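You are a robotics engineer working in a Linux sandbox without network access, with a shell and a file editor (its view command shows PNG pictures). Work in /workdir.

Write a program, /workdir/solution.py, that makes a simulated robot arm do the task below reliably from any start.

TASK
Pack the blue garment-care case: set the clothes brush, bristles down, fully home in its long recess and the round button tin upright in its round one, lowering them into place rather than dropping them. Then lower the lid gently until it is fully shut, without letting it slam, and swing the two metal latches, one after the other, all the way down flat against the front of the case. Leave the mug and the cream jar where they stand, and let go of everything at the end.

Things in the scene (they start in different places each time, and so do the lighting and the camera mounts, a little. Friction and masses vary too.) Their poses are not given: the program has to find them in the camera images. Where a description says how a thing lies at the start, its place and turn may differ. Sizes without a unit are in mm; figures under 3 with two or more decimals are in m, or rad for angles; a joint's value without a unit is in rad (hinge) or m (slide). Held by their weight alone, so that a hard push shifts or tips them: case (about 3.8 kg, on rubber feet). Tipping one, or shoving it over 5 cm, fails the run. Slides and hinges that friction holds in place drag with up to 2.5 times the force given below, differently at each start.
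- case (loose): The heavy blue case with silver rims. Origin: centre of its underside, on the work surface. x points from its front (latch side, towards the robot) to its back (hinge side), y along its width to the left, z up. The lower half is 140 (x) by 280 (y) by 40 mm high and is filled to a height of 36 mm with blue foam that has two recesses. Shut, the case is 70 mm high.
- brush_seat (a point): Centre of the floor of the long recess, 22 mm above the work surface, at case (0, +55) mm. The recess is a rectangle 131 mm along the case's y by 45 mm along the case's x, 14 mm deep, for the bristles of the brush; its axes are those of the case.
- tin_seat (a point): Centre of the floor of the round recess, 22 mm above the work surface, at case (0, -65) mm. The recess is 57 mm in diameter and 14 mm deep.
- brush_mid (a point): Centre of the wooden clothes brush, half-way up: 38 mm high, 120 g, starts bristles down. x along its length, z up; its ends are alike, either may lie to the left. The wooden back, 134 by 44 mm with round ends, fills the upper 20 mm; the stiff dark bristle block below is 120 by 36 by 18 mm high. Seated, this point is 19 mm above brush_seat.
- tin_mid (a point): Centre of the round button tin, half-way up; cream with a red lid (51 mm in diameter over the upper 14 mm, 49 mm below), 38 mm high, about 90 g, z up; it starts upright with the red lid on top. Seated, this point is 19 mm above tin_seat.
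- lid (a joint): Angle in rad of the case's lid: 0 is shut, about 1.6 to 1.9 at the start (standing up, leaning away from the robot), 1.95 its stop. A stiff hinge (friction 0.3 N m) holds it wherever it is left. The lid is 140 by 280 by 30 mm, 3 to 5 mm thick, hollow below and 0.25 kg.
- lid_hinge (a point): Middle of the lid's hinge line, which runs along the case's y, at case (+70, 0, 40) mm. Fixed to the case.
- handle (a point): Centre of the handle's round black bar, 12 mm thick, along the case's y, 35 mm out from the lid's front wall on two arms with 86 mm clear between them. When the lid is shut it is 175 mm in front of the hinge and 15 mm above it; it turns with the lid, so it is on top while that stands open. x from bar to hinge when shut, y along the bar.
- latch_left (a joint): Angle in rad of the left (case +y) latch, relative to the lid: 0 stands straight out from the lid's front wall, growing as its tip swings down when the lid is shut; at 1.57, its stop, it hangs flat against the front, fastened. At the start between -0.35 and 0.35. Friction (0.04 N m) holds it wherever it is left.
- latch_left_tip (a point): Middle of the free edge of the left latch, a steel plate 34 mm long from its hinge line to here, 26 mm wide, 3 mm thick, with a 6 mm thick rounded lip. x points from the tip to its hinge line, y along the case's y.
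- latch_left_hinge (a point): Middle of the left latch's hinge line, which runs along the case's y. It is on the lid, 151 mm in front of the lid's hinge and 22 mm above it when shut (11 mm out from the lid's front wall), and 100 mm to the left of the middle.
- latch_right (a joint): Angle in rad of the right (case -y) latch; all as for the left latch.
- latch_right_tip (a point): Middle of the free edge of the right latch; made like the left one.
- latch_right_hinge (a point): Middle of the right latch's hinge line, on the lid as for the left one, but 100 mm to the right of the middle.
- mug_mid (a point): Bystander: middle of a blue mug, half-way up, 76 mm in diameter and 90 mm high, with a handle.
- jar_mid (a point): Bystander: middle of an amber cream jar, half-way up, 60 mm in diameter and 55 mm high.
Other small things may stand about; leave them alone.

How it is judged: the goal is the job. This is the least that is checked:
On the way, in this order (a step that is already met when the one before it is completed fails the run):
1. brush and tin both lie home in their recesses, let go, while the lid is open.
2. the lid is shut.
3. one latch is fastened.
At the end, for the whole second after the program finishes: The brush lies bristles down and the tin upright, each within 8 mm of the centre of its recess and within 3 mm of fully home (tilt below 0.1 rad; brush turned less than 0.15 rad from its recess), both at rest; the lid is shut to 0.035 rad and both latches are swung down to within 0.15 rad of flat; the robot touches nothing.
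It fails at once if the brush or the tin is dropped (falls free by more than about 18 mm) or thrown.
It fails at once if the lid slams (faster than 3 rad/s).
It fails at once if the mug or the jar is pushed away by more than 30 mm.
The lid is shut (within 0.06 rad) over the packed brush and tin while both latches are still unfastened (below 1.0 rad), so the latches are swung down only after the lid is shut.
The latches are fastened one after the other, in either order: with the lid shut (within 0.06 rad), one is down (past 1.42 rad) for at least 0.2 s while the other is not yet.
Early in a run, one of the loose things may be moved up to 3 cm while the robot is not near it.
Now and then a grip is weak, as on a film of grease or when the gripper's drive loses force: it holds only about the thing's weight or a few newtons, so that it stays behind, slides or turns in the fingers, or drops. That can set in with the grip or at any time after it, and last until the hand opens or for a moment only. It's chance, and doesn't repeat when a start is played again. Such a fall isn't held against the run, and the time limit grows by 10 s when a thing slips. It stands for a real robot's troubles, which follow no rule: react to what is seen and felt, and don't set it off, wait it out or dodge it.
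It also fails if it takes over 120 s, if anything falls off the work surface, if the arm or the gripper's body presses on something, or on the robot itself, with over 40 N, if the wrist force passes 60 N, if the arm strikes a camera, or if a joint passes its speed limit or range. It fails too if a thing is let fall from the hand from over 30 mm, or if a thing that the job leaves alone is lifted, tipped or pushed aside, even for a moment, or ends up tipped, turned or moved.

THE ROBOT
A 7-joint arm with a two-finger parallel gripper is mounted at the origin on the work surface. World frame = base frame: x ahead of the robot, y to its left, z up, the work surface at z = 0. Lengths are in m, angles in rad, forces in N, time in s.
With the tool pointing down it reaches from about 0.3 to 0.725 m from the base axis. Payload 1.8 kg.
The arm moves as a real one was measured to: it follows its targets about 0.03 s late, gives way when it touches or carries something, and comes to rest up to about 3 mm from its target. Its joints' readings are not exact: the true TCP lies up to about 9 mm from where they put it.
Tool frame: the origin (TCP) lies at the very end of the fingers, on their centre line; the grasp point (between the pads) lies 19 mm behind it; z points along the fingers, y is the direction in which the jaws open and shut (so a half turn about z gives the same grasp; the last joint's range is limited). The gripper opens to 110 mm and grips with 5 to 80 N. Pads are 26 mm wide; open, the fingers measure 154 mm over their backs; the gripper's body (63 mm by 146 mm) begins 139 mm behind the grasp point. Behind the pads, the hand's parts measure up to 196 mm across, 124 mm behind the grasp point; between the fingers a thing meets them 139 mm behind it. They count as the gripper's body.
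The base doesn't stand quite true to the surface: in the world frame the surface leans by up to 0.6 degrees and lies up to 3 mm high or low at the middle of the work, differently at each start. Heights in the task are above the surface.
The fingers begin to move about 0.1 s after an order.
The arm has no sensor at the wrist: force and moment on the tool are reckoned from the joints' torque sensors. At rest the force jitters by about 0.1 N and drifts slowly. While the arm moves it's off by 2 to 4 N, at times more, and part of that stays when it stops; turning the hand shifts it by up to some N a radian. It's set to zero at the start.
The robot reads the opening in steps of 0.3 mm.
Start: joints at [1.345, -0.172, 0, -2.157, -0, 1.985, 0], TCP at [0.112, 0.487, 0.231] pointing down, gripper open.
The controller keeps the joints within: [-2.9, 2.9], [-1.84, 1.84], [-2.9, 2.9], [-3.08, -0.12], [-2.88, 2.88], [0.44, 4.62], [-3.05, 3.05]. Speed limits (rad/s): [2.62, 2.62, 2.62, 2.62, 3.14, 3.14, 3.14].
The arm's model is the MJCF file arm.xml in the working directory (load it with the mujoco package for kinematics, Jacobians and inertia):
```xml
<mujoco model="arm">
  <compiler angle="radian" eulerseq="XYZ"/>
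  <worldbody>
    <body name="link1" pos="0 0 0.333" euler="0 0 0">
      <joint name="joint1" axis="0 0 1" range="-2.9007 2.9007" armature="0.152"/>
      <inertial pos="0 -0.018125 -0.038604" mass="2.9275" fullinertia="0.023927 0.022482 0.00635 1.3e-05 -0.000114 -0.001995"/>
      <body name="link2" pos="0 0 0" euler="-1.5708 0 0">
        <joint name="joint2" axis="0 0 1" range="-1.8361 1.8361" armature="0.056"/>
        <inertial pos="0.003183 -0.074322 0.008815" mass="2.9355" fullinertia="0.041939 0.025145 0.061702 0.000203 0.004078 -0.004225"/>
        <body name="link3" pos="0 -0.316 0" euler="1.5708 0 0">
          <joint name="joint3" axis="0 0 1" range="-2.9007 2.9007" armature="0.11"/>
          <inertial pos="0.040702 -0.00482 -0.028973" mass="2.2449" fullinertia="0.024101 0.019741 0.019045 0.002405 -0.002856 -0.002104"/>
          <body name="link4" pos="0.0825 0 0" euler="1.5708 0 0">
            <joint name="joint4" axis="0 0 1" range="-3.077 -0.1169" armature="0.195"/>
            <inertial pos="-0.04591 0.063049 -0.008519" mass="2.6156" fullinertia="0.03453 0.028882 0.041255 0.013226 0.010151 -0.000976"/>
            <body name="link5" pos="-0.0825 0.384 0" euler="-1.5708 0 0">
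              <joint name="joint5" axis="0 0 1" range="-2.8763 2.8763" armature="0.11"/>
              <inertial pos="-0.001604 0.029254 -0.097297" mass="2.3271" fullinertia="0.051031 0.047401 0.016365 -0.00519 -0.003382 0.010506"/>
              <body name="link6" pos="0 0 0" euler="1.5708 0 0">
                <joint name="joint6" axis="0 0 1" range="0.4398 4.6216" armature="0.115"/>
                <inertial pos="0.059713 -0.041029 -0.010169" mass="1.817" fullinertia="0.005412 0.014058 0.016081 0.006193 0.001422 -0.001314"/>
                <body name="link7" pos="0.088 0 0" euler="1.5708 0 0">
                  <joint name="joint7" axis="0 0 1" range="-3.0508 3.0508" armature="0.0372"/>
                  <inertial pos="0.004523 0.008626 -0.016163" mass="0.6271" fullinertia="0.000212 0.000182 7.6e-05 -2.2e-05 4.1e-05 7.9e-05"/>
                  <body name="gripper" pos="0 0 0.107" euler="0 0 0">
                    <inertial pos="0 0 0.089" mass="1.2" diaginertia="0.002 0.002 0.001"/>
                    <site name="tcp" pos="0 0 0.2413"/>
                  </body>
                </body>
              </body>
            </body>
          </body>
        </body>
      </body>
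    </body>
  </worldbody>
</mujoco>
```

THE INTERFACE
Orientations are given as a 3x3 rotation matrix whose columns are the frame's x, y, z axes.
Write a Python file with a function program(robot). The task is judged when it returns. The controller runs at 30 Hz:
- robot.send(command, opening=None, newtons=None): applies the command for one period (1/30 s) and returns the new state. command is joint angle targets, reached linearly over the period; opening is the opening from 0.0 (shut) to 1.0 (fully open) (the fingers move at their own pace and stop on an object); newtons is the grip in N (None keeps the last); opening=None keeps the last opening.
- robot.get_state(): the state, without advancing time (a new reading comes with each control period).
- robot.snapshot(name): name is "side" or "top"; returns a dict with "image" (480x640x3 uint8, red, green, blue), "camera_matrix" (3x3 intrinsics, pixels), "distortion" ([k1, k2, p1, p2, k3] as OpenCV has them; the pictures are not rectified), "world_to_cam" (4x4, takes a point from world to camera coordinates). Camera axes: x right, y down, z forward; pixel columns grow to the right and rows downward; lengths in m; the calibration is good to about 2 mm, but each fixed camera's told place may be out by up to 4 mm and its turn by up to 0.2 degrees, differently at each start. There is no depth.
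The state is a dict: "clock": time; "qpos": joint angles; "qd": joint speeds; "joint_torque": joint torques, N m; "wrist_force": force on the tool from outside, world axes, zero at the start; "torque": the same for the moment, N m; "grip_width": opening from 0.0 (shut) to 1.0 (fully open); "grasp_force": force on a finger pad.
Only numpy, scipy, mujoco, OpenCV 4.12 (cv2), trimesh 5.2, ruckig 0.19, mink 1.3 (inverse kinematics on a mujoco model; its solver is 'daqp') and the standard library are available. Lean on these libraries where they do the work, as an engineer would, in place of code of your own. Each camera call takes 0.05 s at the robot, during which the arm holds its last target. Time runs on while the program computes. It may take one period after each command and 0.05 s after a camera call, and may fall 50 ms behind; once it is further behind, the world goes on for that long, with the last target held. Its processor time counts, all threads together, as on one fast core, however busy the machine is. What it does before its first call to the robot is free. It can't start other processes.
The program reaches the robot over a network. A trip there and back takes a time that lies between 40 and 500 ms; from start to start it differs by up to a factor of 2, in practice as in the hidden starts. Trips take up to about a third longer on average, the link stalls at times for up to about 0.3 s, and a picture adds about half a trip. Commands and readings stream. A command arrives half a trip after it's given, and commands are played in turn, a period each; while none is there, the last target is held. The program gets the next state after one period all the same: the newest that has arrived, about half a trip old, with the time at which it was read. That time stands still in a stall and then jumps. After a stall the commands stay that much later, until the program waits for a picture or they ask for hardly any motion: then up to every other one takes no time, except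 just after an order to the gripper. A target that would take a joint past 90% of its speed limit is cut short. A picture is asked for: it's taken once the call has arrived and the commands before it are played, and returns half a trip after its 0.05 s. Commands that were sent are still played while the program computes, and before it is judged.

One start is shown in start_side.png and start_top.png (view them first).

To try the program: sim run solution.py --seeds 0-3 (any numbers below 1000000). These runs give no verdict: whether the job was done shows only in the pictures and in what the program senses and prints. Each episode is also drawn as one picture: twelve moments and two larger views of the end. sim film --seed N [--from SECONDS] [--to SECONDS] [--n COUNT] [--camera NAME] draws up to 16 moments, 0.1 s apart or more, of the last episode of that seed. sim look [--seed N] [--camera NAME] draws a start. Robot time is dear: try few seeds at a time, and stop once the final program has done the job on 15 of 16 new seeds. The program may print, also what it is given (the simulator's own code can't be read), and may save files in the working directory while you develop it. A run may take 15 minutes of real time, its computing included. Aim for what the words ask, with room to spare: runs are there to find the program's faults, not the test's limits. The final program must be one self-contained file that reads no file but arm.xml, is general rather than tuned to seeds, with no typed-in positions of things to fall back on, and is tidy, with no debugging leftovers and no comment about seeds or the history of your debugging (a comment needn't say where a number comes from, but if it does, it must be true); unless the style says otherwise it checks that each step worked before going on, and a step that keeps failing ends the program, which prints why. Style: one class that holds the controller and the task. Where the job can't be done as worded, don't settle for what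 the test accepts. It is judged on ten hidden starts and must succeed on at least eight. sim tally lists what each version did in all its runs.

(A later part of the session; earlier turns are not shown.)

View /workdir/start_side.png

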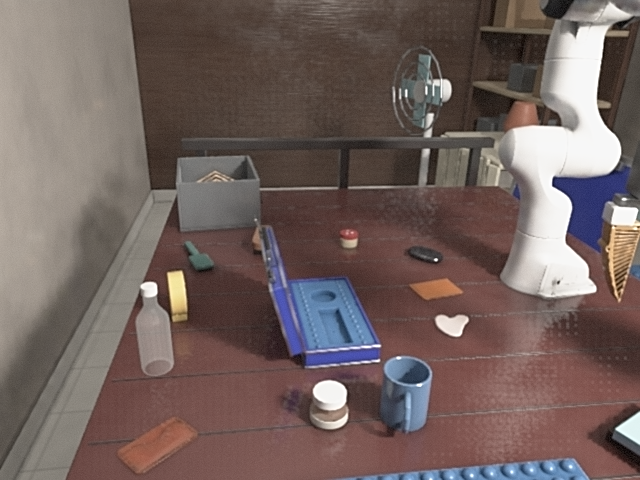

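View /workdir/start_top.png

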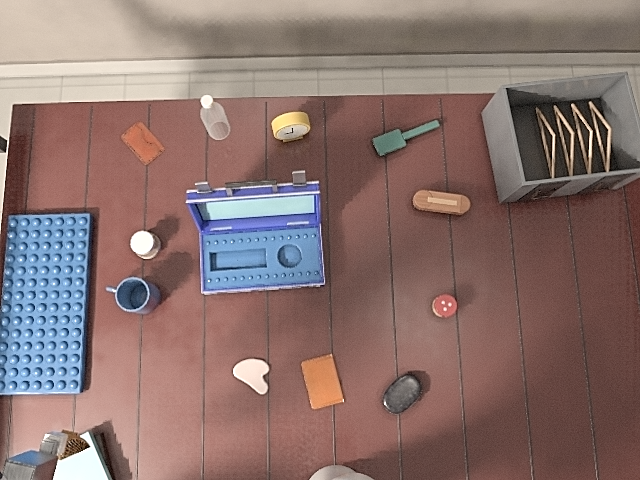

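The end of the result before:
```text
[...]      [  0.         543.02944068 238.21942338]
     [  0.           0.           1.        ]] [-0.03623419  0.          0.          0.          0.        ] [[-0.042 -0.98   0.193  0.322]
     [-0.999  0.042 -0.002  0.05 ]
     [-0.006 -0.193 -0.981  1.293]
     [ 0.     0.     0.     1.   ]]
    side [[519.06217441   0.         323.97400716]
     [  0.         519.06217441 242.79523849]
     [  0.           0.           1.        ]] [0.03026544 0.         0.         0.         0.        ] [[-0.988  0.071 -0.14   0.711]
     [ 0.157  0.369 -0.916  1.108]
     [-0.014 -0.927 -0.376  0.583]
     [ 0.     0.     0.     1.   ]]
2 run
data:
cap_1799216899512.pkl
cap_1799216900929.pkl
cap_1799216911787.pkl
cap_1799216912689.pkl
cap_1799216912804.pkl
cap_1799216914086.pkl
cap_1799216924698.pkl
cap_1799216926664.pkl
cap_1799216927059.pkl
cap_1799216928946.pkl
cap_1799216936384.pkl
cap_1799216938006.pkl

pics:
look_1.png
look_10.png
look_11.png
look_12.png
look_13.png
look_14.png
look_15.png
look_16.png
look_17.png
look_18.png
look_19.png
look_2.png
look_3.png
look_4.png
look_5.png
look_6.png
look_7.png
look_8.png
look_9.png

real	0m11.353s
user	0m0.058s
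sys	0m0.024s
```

```bash
cd /workdir; cat > z.py <<'E'
import pickle,glob,cv2,numpy as np
fs=sorted(glob.glob('data/cap*'))
d=pickle.load(open(fs[0],'rb'))
t=d['top']['image'][...,::-1]; s=d['side']['image'][...,::-1]
a=cv2.resize(t[160:330,170:490],None,fx=5,fy=5,interpolation=cv2.INTER_CUBIC)
b=cv2.resize(s[200:380,200:520],None,fx=5,fy=5,interpolation=cv2.INTER_CUBIC)
cv2.imwrite('m.png',np.vstack([a,b]))
E
python z.py
```

View /workdir/m.png

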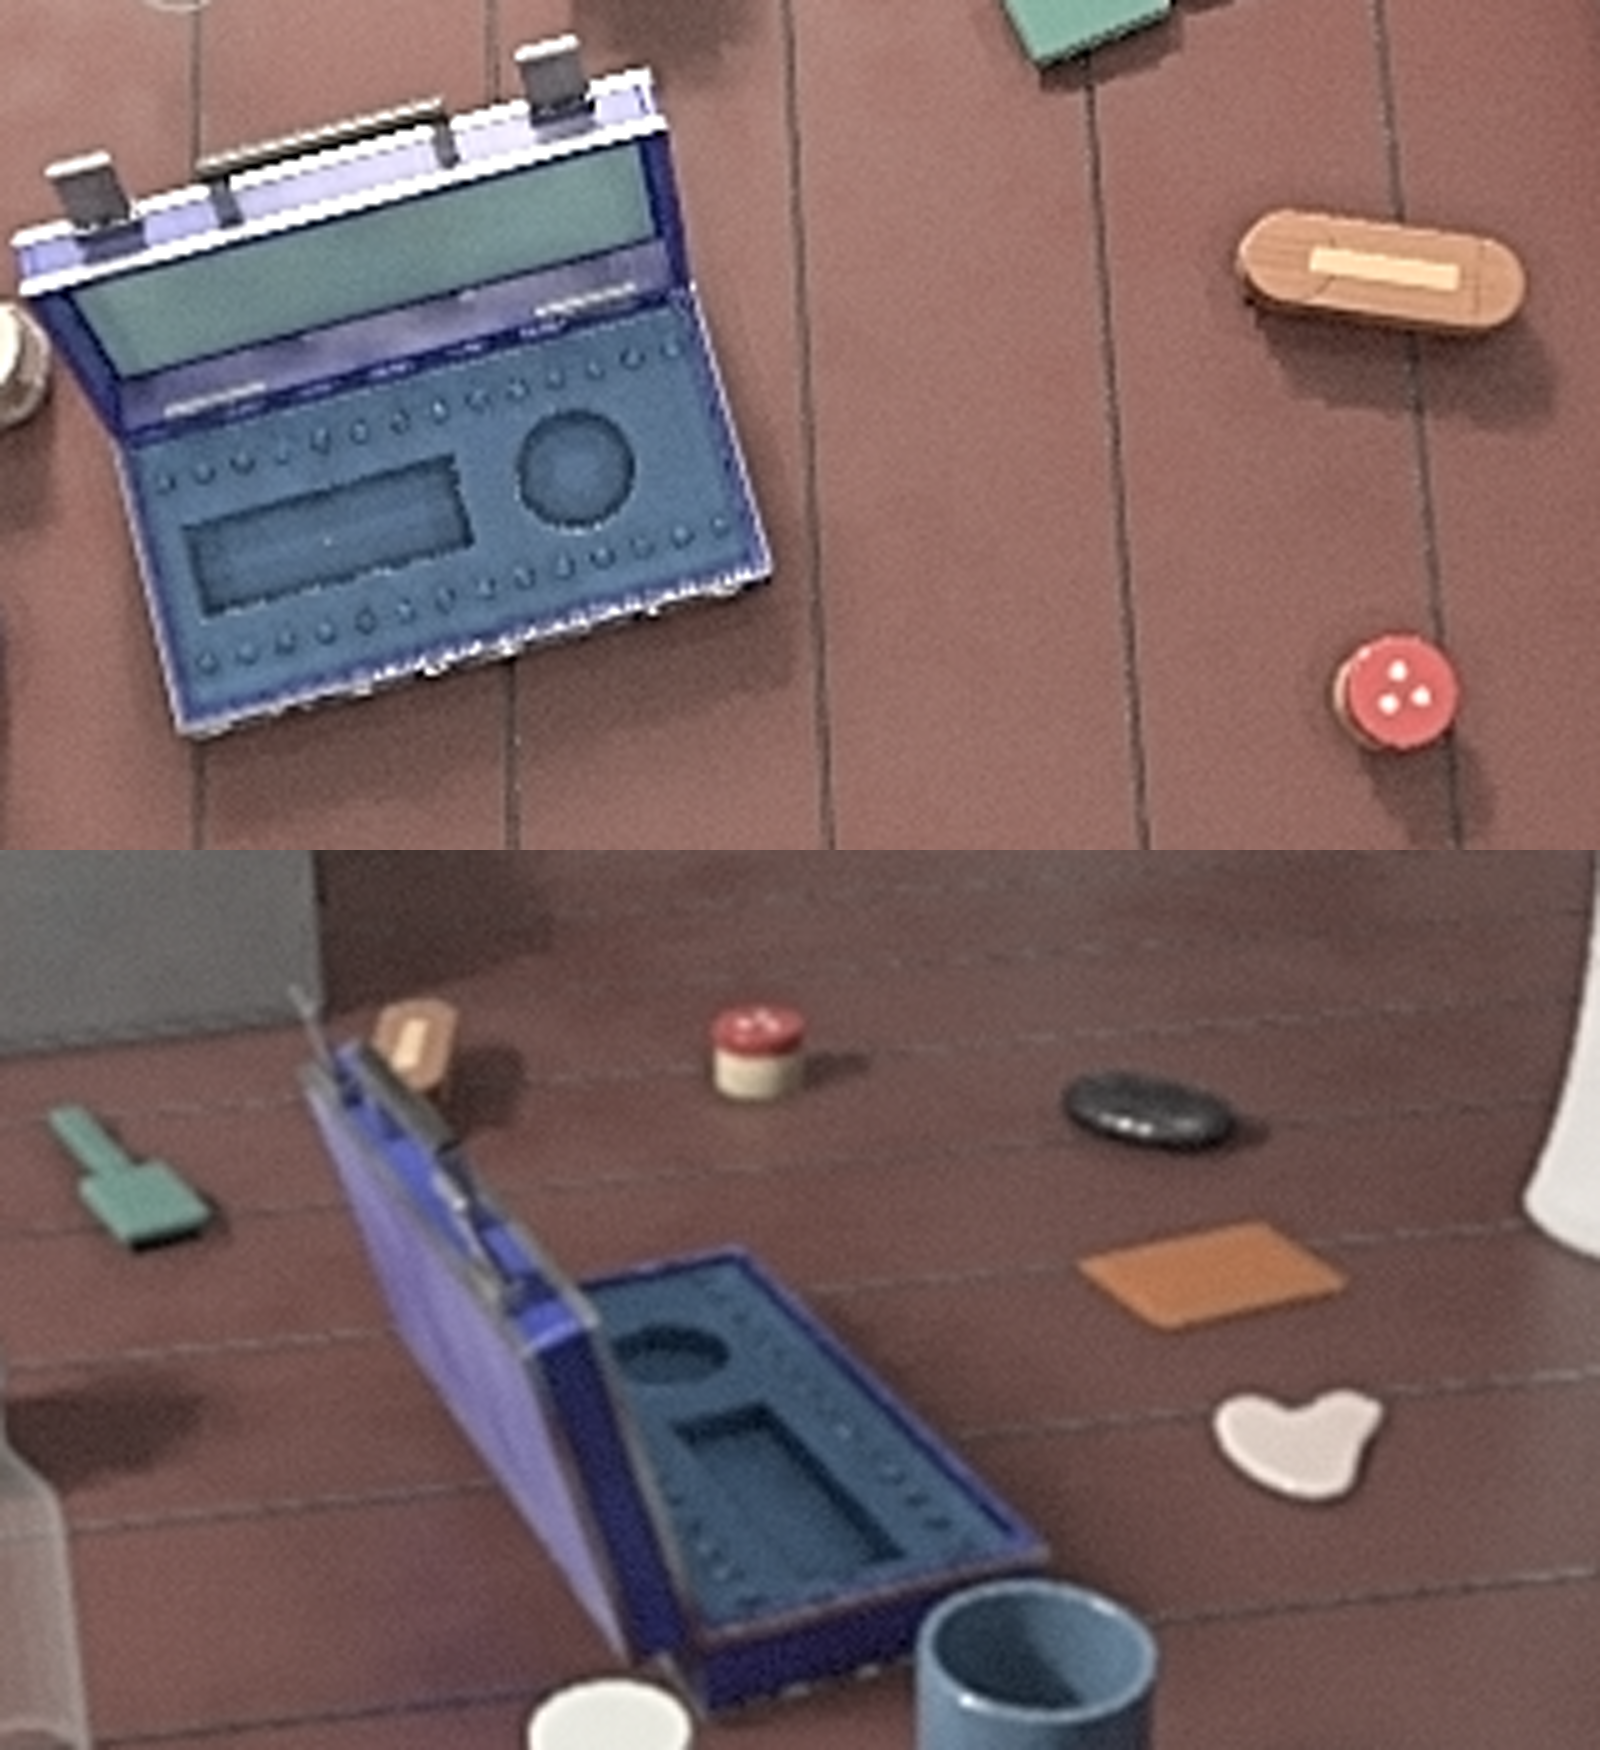

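```bash
cd /workdir; cat > ex.py <<'E'
import pickle,time,numpy as np,mujoco,mink
from scipy.spatial.transform import Rotation as Ro
m=mujoco.MjModel.from_xml_path('arm.xml'); cfg=mink.Configuration(m); dd=mujoco.MjData(m)
ft=mink.FrameTask('tcp','site',1,0.3,lm_damping=1e-3); pt=mink.PostureTask(m,1e-3)
def fk(q):
    dd.qpos[:]=q; mujoco.mj_kinematics(m,dd); return dd.site_xpos[0].copy(),dd.site_xmat[0].reshape(3,3).copy()
def ik(q,p,R,n=4):
    cfg.update(q); ft.set_target(mink.SE3.from_rotation_and_translation(mink.SO3.from_matrix(R),p))
    r=q.copy(); r[2]=0; pt.set_target(r)
    for i in range(n): cfg.integrate_inplace(mink.solve_ik(cfg,[ft,pt],1,'daqp',1e-6),1)
    return cfg.q.copy()
def tool(yaw,tilt=0):
    return Ro.from_euler('y',-tilt).as_matrix()@Ro.from_euler('z',yaw).as_matrix()@np.diag([1,-1,-1.])
def program(robot):
    s=robot.get_state(); q=s['qpos'].copy(); print(fk(q)); log=[]; shots=[]
    def send(qq,o=None):
        s=robot.send(qq,o); log.append((qq.copy(),s)); return s
    def go(p,R,T,o=None):
        nonlocal q
        p0,R0=fk(q); rv=Ro.from_matrix(R@R0.T).as_rotvec(); n=int(T*30)
        for i in range(1,n+1):
            u=i/n;u=u**3*(10-15*u+6*u*u)
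            q=ik(q,p0+u*(np.array(p)-p0),Ro.from_rotvec(u*rv).as_matrix()@R0); send(q,o)
    def shot():
        for i in range(15): s=send(q)
        a={n:robot.snapshot(n) for n in('top','side')}; s=send(q); a['s']=s;a['q']=q.copy(); shots.append(a)
        print(s['clock'],fk(q)[0].round(3),((fk(s['qpos'])[0]-fk(q)[0])*1e3).round(1),s['wrist_force'].round(1),s['torque'].round(2),q.round(2),s['grip_width'])
    shot()
    go([.40,.40,.2],tool(np.pi/2),1.5); shot()
    go([.40,.40,.2],tool(np.pi/2),1,0.4); shot()
    go([.40,.40,.2],tool(0),1.5,0); shot()
    go([.42,.0,.12],tool(0),2); shot()
    go([.42,.0,.12],tool(0,.5),1.5); shot()
    go([.42,.0,.12],tool(np.pi/2,.5),1.5); shot()
    go([.45,-.3,.1],tool(np.pi/2),2,.8); shot()
    go([.45,-.3,.1],tool(0),1.5,.8); shot()
    go([.40,-.1,.1],tool(0),1.5,0);
    go([.40,-.1,.02],tool(0),1.5,0); shot()
    f0=log[-1][1]['wrist_force']
    for i in range(150):
        q=ik(q,np.array([.4,-.1,.02-i*.0003]),tool(0)); s=send(q)
        if i%4==0: print(i,round(s['clock'],2),round(20-i*.3,1),(fk(s['qpos'])[0]*1e3).round(1),(s['wrist_force']-f0).round(1))
        if s['wrist_force'][2]-f0[2]>12: break
    shot()
    go([.40,-.1,.1],tool(0),1.)
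    pickle.dump((log,shots),open('data/ex.pkl','wb'))
E
sim run ex.py --seeds 2
cat > z.py <<'E'
import pickle,glob,cv2,numpy as np
log,sh=pickle.load(open('data/ex.pkl','rb'))
for n in('top','side'):
  ims=[a[n]['image'][...,::-1] for a in sh[1:10]]
  cv2.imwrite(f'm_{n}.png',np.vstack([np.hstack(ims[i*3:i*3+3]) for i in range(3)]))
E
python z.py
```

View /workdir/m_top.png

View /workdir/m_side.png

```text
seed 2: ran (36.93 s)
  peaks (forces smoothed over 0.04 s; joint_speed as a share of its limit): {'wrist_N': 25.85, 'joint_speed': 1.03}
  printed:
    (array([0.1119079 , 0.48648402, 0.23034193]), array([[ 2.24095474e-01,  9.74567183e-01, -1.53884763e-04],
           [ 9.74566649e-01, -2.24095513e-01, -1.02327387e-03],
           [-1.03173402e-03,  7.93400860e-05, -9.99999465e-01]]))
    1.2833 [0.112 0.486 0.23 ] [-0.  -0.5 -0.6] [ 0.3 -0.2  0.1] [-0.  0.  0.] [ 1.34 -0.17 -0.   -2.16 -0.    1.99  0.  ] 1.000579185520362
    4.175 [0.4 0.4 0.2] [ 1.4 -0.7 -1. ] [ 1.1 -1.  -0.5] [ 0.01  0.08 -0.07] [ 0.79  0.05 -0.   -1.98  0.    2.03 -0.79] 1.000579185520362
    6.5833 [0.4 0.4 0.2] [ 1.4 -0.7 -1. ] [ 1.2 -1.  -0.3] [ 0.02  0.06 -0.07] [ 0.79  0.05 -0.   -1.98 -0.    2.03 -0.79] 0.4007058823529412
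    9.4583 [0.4 0.4 0.2] [ 0.2 -0.3 -1.1] [-1.4 -1.3 -0. ] [ 0.11 -0.08 -0.09] [ 0.79  0.05 -0.   -1.98 -0.    2.03  0.79] 0.004742081447963801
    12.925 [0.42 0.   0.12] [-0.5 -0.8 -0.2] [-0.6 -1.8 -0.3] [ 0.15 -0.06 -0.03] [ 0.   -0.29 -0.   -2.58 -0.    2.29  0.  ] 0.004742081447963801
    15.8083 [0.42 0.   0.12] [-0.  -0.1  0.1] [-0.7 -0.6 -0.9] [ 0.12  1.03 -0.04] [ 0.23 -0.67 -0.47 -3.08 -0.81  2.89  0.53] 0.004742081447963801
    18.725 [0.42 0.   0.12] [0.1 0.1 0.3] [ 0.3 -0.6 -0.7] [ 0.02  1.16 -0.02] [ 0.23 -0.67 -0.47 -3.08 -0.81  2.89 -1.05] 0.004742081447963801
    22.1917 [ 0.45 -0.3   0.1 ] [ 1.  -0.1 -0.5] [ 0.2  1.  -0.7] [-0.08  0.06  0.07] [-0.59  0.09 -0.   -2.2   0.    2.29 -2.16] 0.7990407239819005
    25.1833 [ 0.45 -0.3   0.1 ] [ 0.4 -0.1 -0.7] [-1.  -0.9  1.5] [-0.04 -0.06 -0.06] [-0.59  0.09 -0.   -2.2   0.    2.29 -0.59] 0.7990407239819005
    29.5833 [ 0.4  -0.1   0.02] [-0.4  0.  -0. ] [-0.5 -1.7  0.5] [ 0.08 -0.05 -0.03] [-0.24 -0.08  0.   -2.68 -0.    2.6  -0.24] 0.004742081447963801
    0 29.61 20.0 [ 399.7 -100.    20. ] [ 0. -0. -0.]
    4 29.75 18.8 [ 399.6 -100.    20. ] [ 0.1 -0.1 -0. ]
    8 29.9 17.6 [ 399.7 -100.    20. ] [ 0.  -0.1 -0. ]
    12 30.04 16.4 [ 399.6 -100.    19.6] [-0.1 -0.1  0.2]
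    16 30.17 15.2 [ 399.5 -100.    18.2] [ 0.1  0.2 -0.2]
    20 30.31 14.0 [ 399.6 -100.    16.9] [-0.   0.1  0. ]
    24 30.42 12.8 [ 399.6 -100.    16. ] [-0.1  0.3  0.2]
    28 30.58 11.6 [ 399.5 -100.    14.6] [-0.   0.1 -0.1]
    32 30.63 10.4 [ 399.5 -100.    14.1] [-0.4 -0.  -0. ]
    36 30.63 9.2 [ 399.5 -100.    14.1] [-0.4 -0.  -0. ]
    40 30.98 8.0 [ 399.6 -100.    12. ] [-0.3 -0.3 -0.3]
    44 31.12 6.8 [ 399.6 -100.    11.9] [-0.1 -0.3  0.1]
    48 31.24 5.6 [ 399.5 -100.    10.6] [-0.3 -0.3 -0.3]
    52 31.32 4.4 [ 399.5 -100.     9.5] [ 0.   0.  -0.4]
    56 31.51 3.2 [ 399.6 -100.     8.1] [ 0.3  0.3 -0.5]
    60 31.64 2.0 [ 399.6 -100.     6.9] [ 0.1  0.6 -0.6]
    64 31.78 0.8 [ 399.6 -100.     5.5] [ 0.   0.7 -0.4]
    68 31.83 -0.4 [ 399.6 -100.     5.1] [ 0.2  0.8 -0.6]
    72 32.01 -1.6 [ 399.6 -100.     3.5] [-0.5  1.  -0.7]
    76 32.15 -2.8 [ 399.6 -100.     2.2] [-0.3  1.  -0.9]
    80 32.27 -4.0 [ 399.7 -100.     1.3] [-1.3  1.4  2.3]
    84 32.44 -5.2 [ 399.7 -100.     1.2] [-2.   1.4  4.5]
    88 32.58 -6.4 [ 399.7 -100.     0.9] [-3.1  1.4  7.7]
    92 32.69 -7.6 [ 399.7 -100.     0.8] [-3.7  1.7 10.5]
    34.2833 [ 0.4   -0.1   -0.008] [-0.2 -0.   8.3] [-8.1  0.8 24.9] [ 0.72  2.27 -0.11] [-0.24 -0.   -0.   -2.69 -0.    2.69 -0.24] 0.004742081447963801
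seed 2 drawn, picture: /workdir/pics/film_13_2.png
1 run
```

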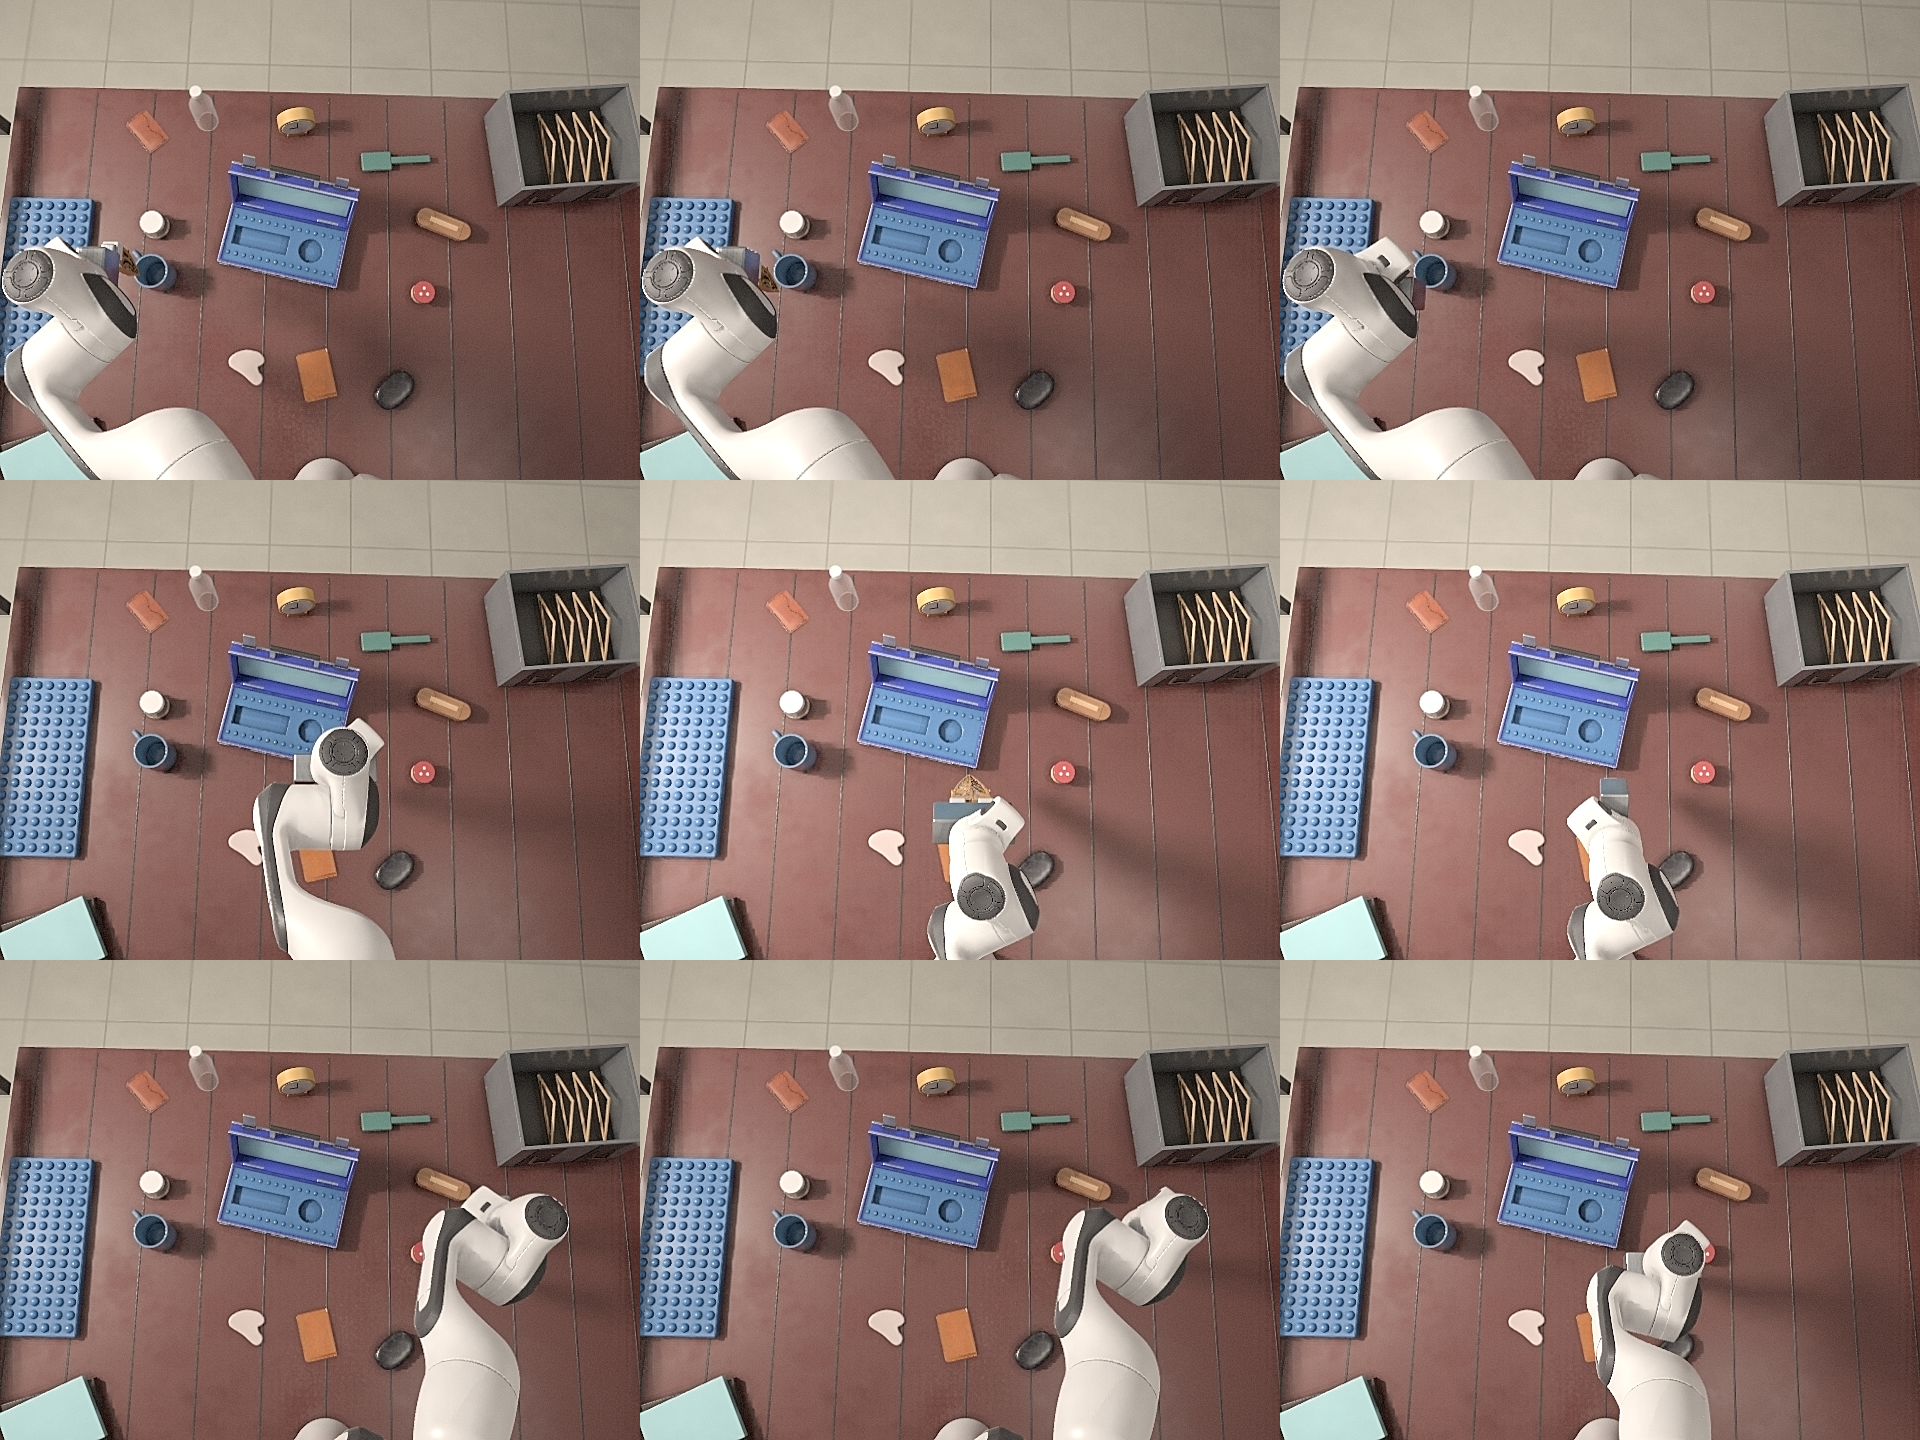

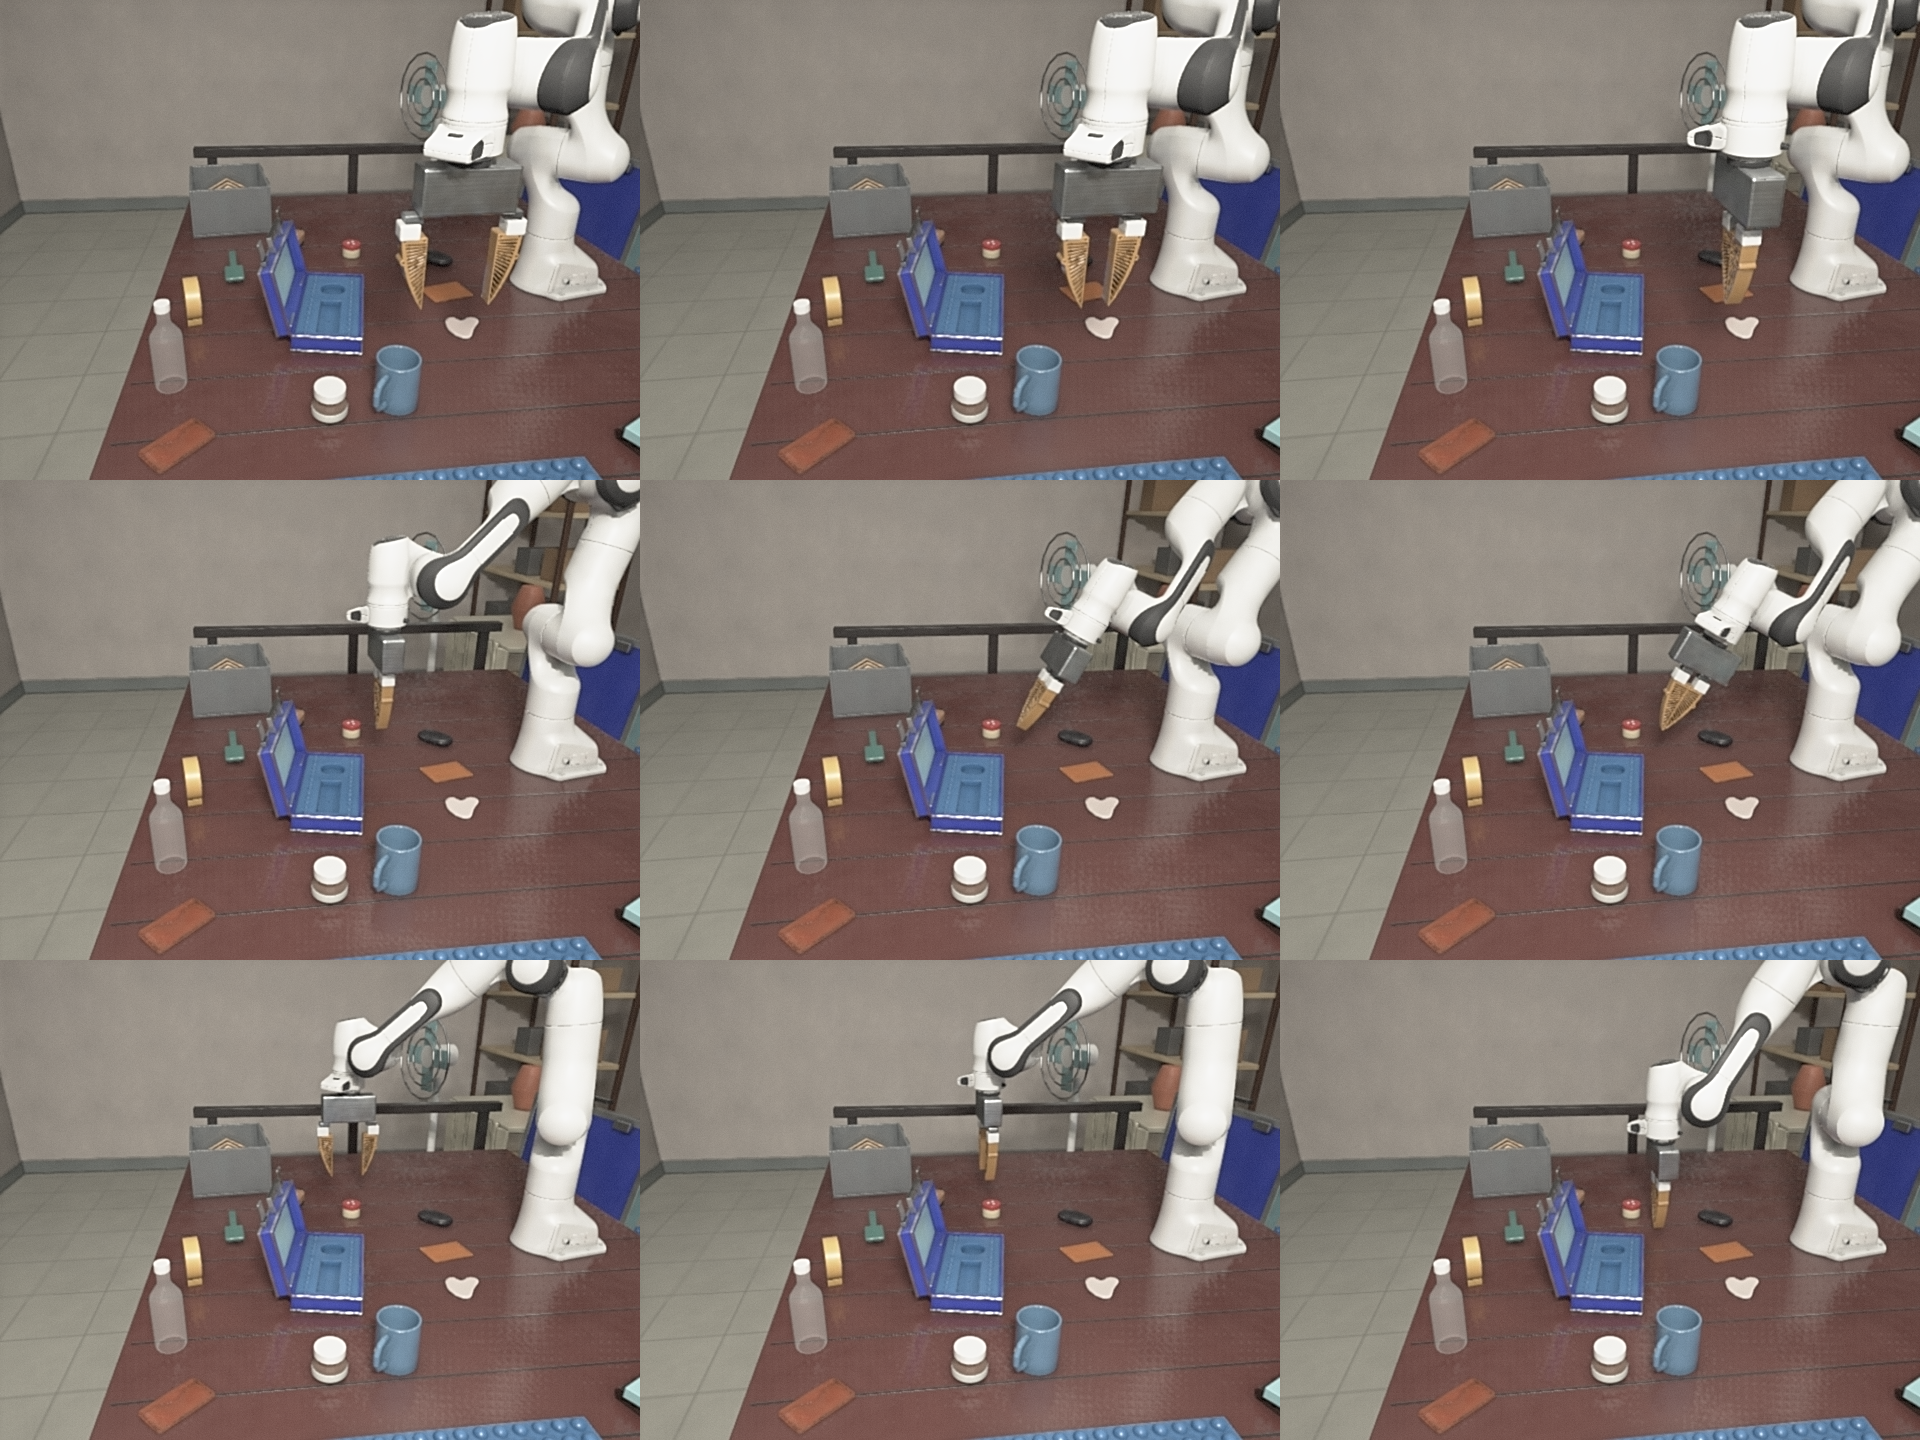

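```bash
cd /workdir; cat > z.py <<'E'
import pickle,glob,cv2,numpy as np
from ex import fk
log,sh=pickle.load(open('data/ex.pkl','rb'))
def pr(c,P):
    T=c['world_to_cam']; return cv2.projectPoints(np.array(P,float).reshape(-1,3),cv2.Rodrigues(T[:3,:3])[0],T[:3,3],c['camera_matrix'],np.array(c['distortion']))[0].reshape(-1,2)
out=[]
for i,n in[(1,'side'),(2,'side'),(3,'side'),(4,'side'),(5,'side'),(6,'side'),(7,'side'),(5,'top')]:
    c=sh[i][n];p,R=fk(sh[i]['s']['qpos']);w=sh[i]['s']['grip_width']*.055
    u=pr(c,p-R[:,2]*.07)[0].astype(int); h=70 if i<4 else 47; k=490/(2*h)
    im=cv2.resize(c['image'][u[1]-h:u[1]+h,u[0]-h:u[0]+h,::-1],(490,490),interpolation=cv2.INTER_CUBIC)
    for z in(0,-.019,-.06,-.1,-.143,-.158):
      for x in(-.013,.013):
        for y in(-w,w):
            v=(pr(c,p+R@[x,y,z])[0]-u+h+.5)*k; cv2.circle(im,tuple(v.astype(int)),2,(0,255,0),-1)
    out.append(im)
cv2.imwrite('m.png',np.vstack([np.hstack(out[:4]),np.hstack(out[4:])]))
E
python z.py
```

View /workdir/m.png

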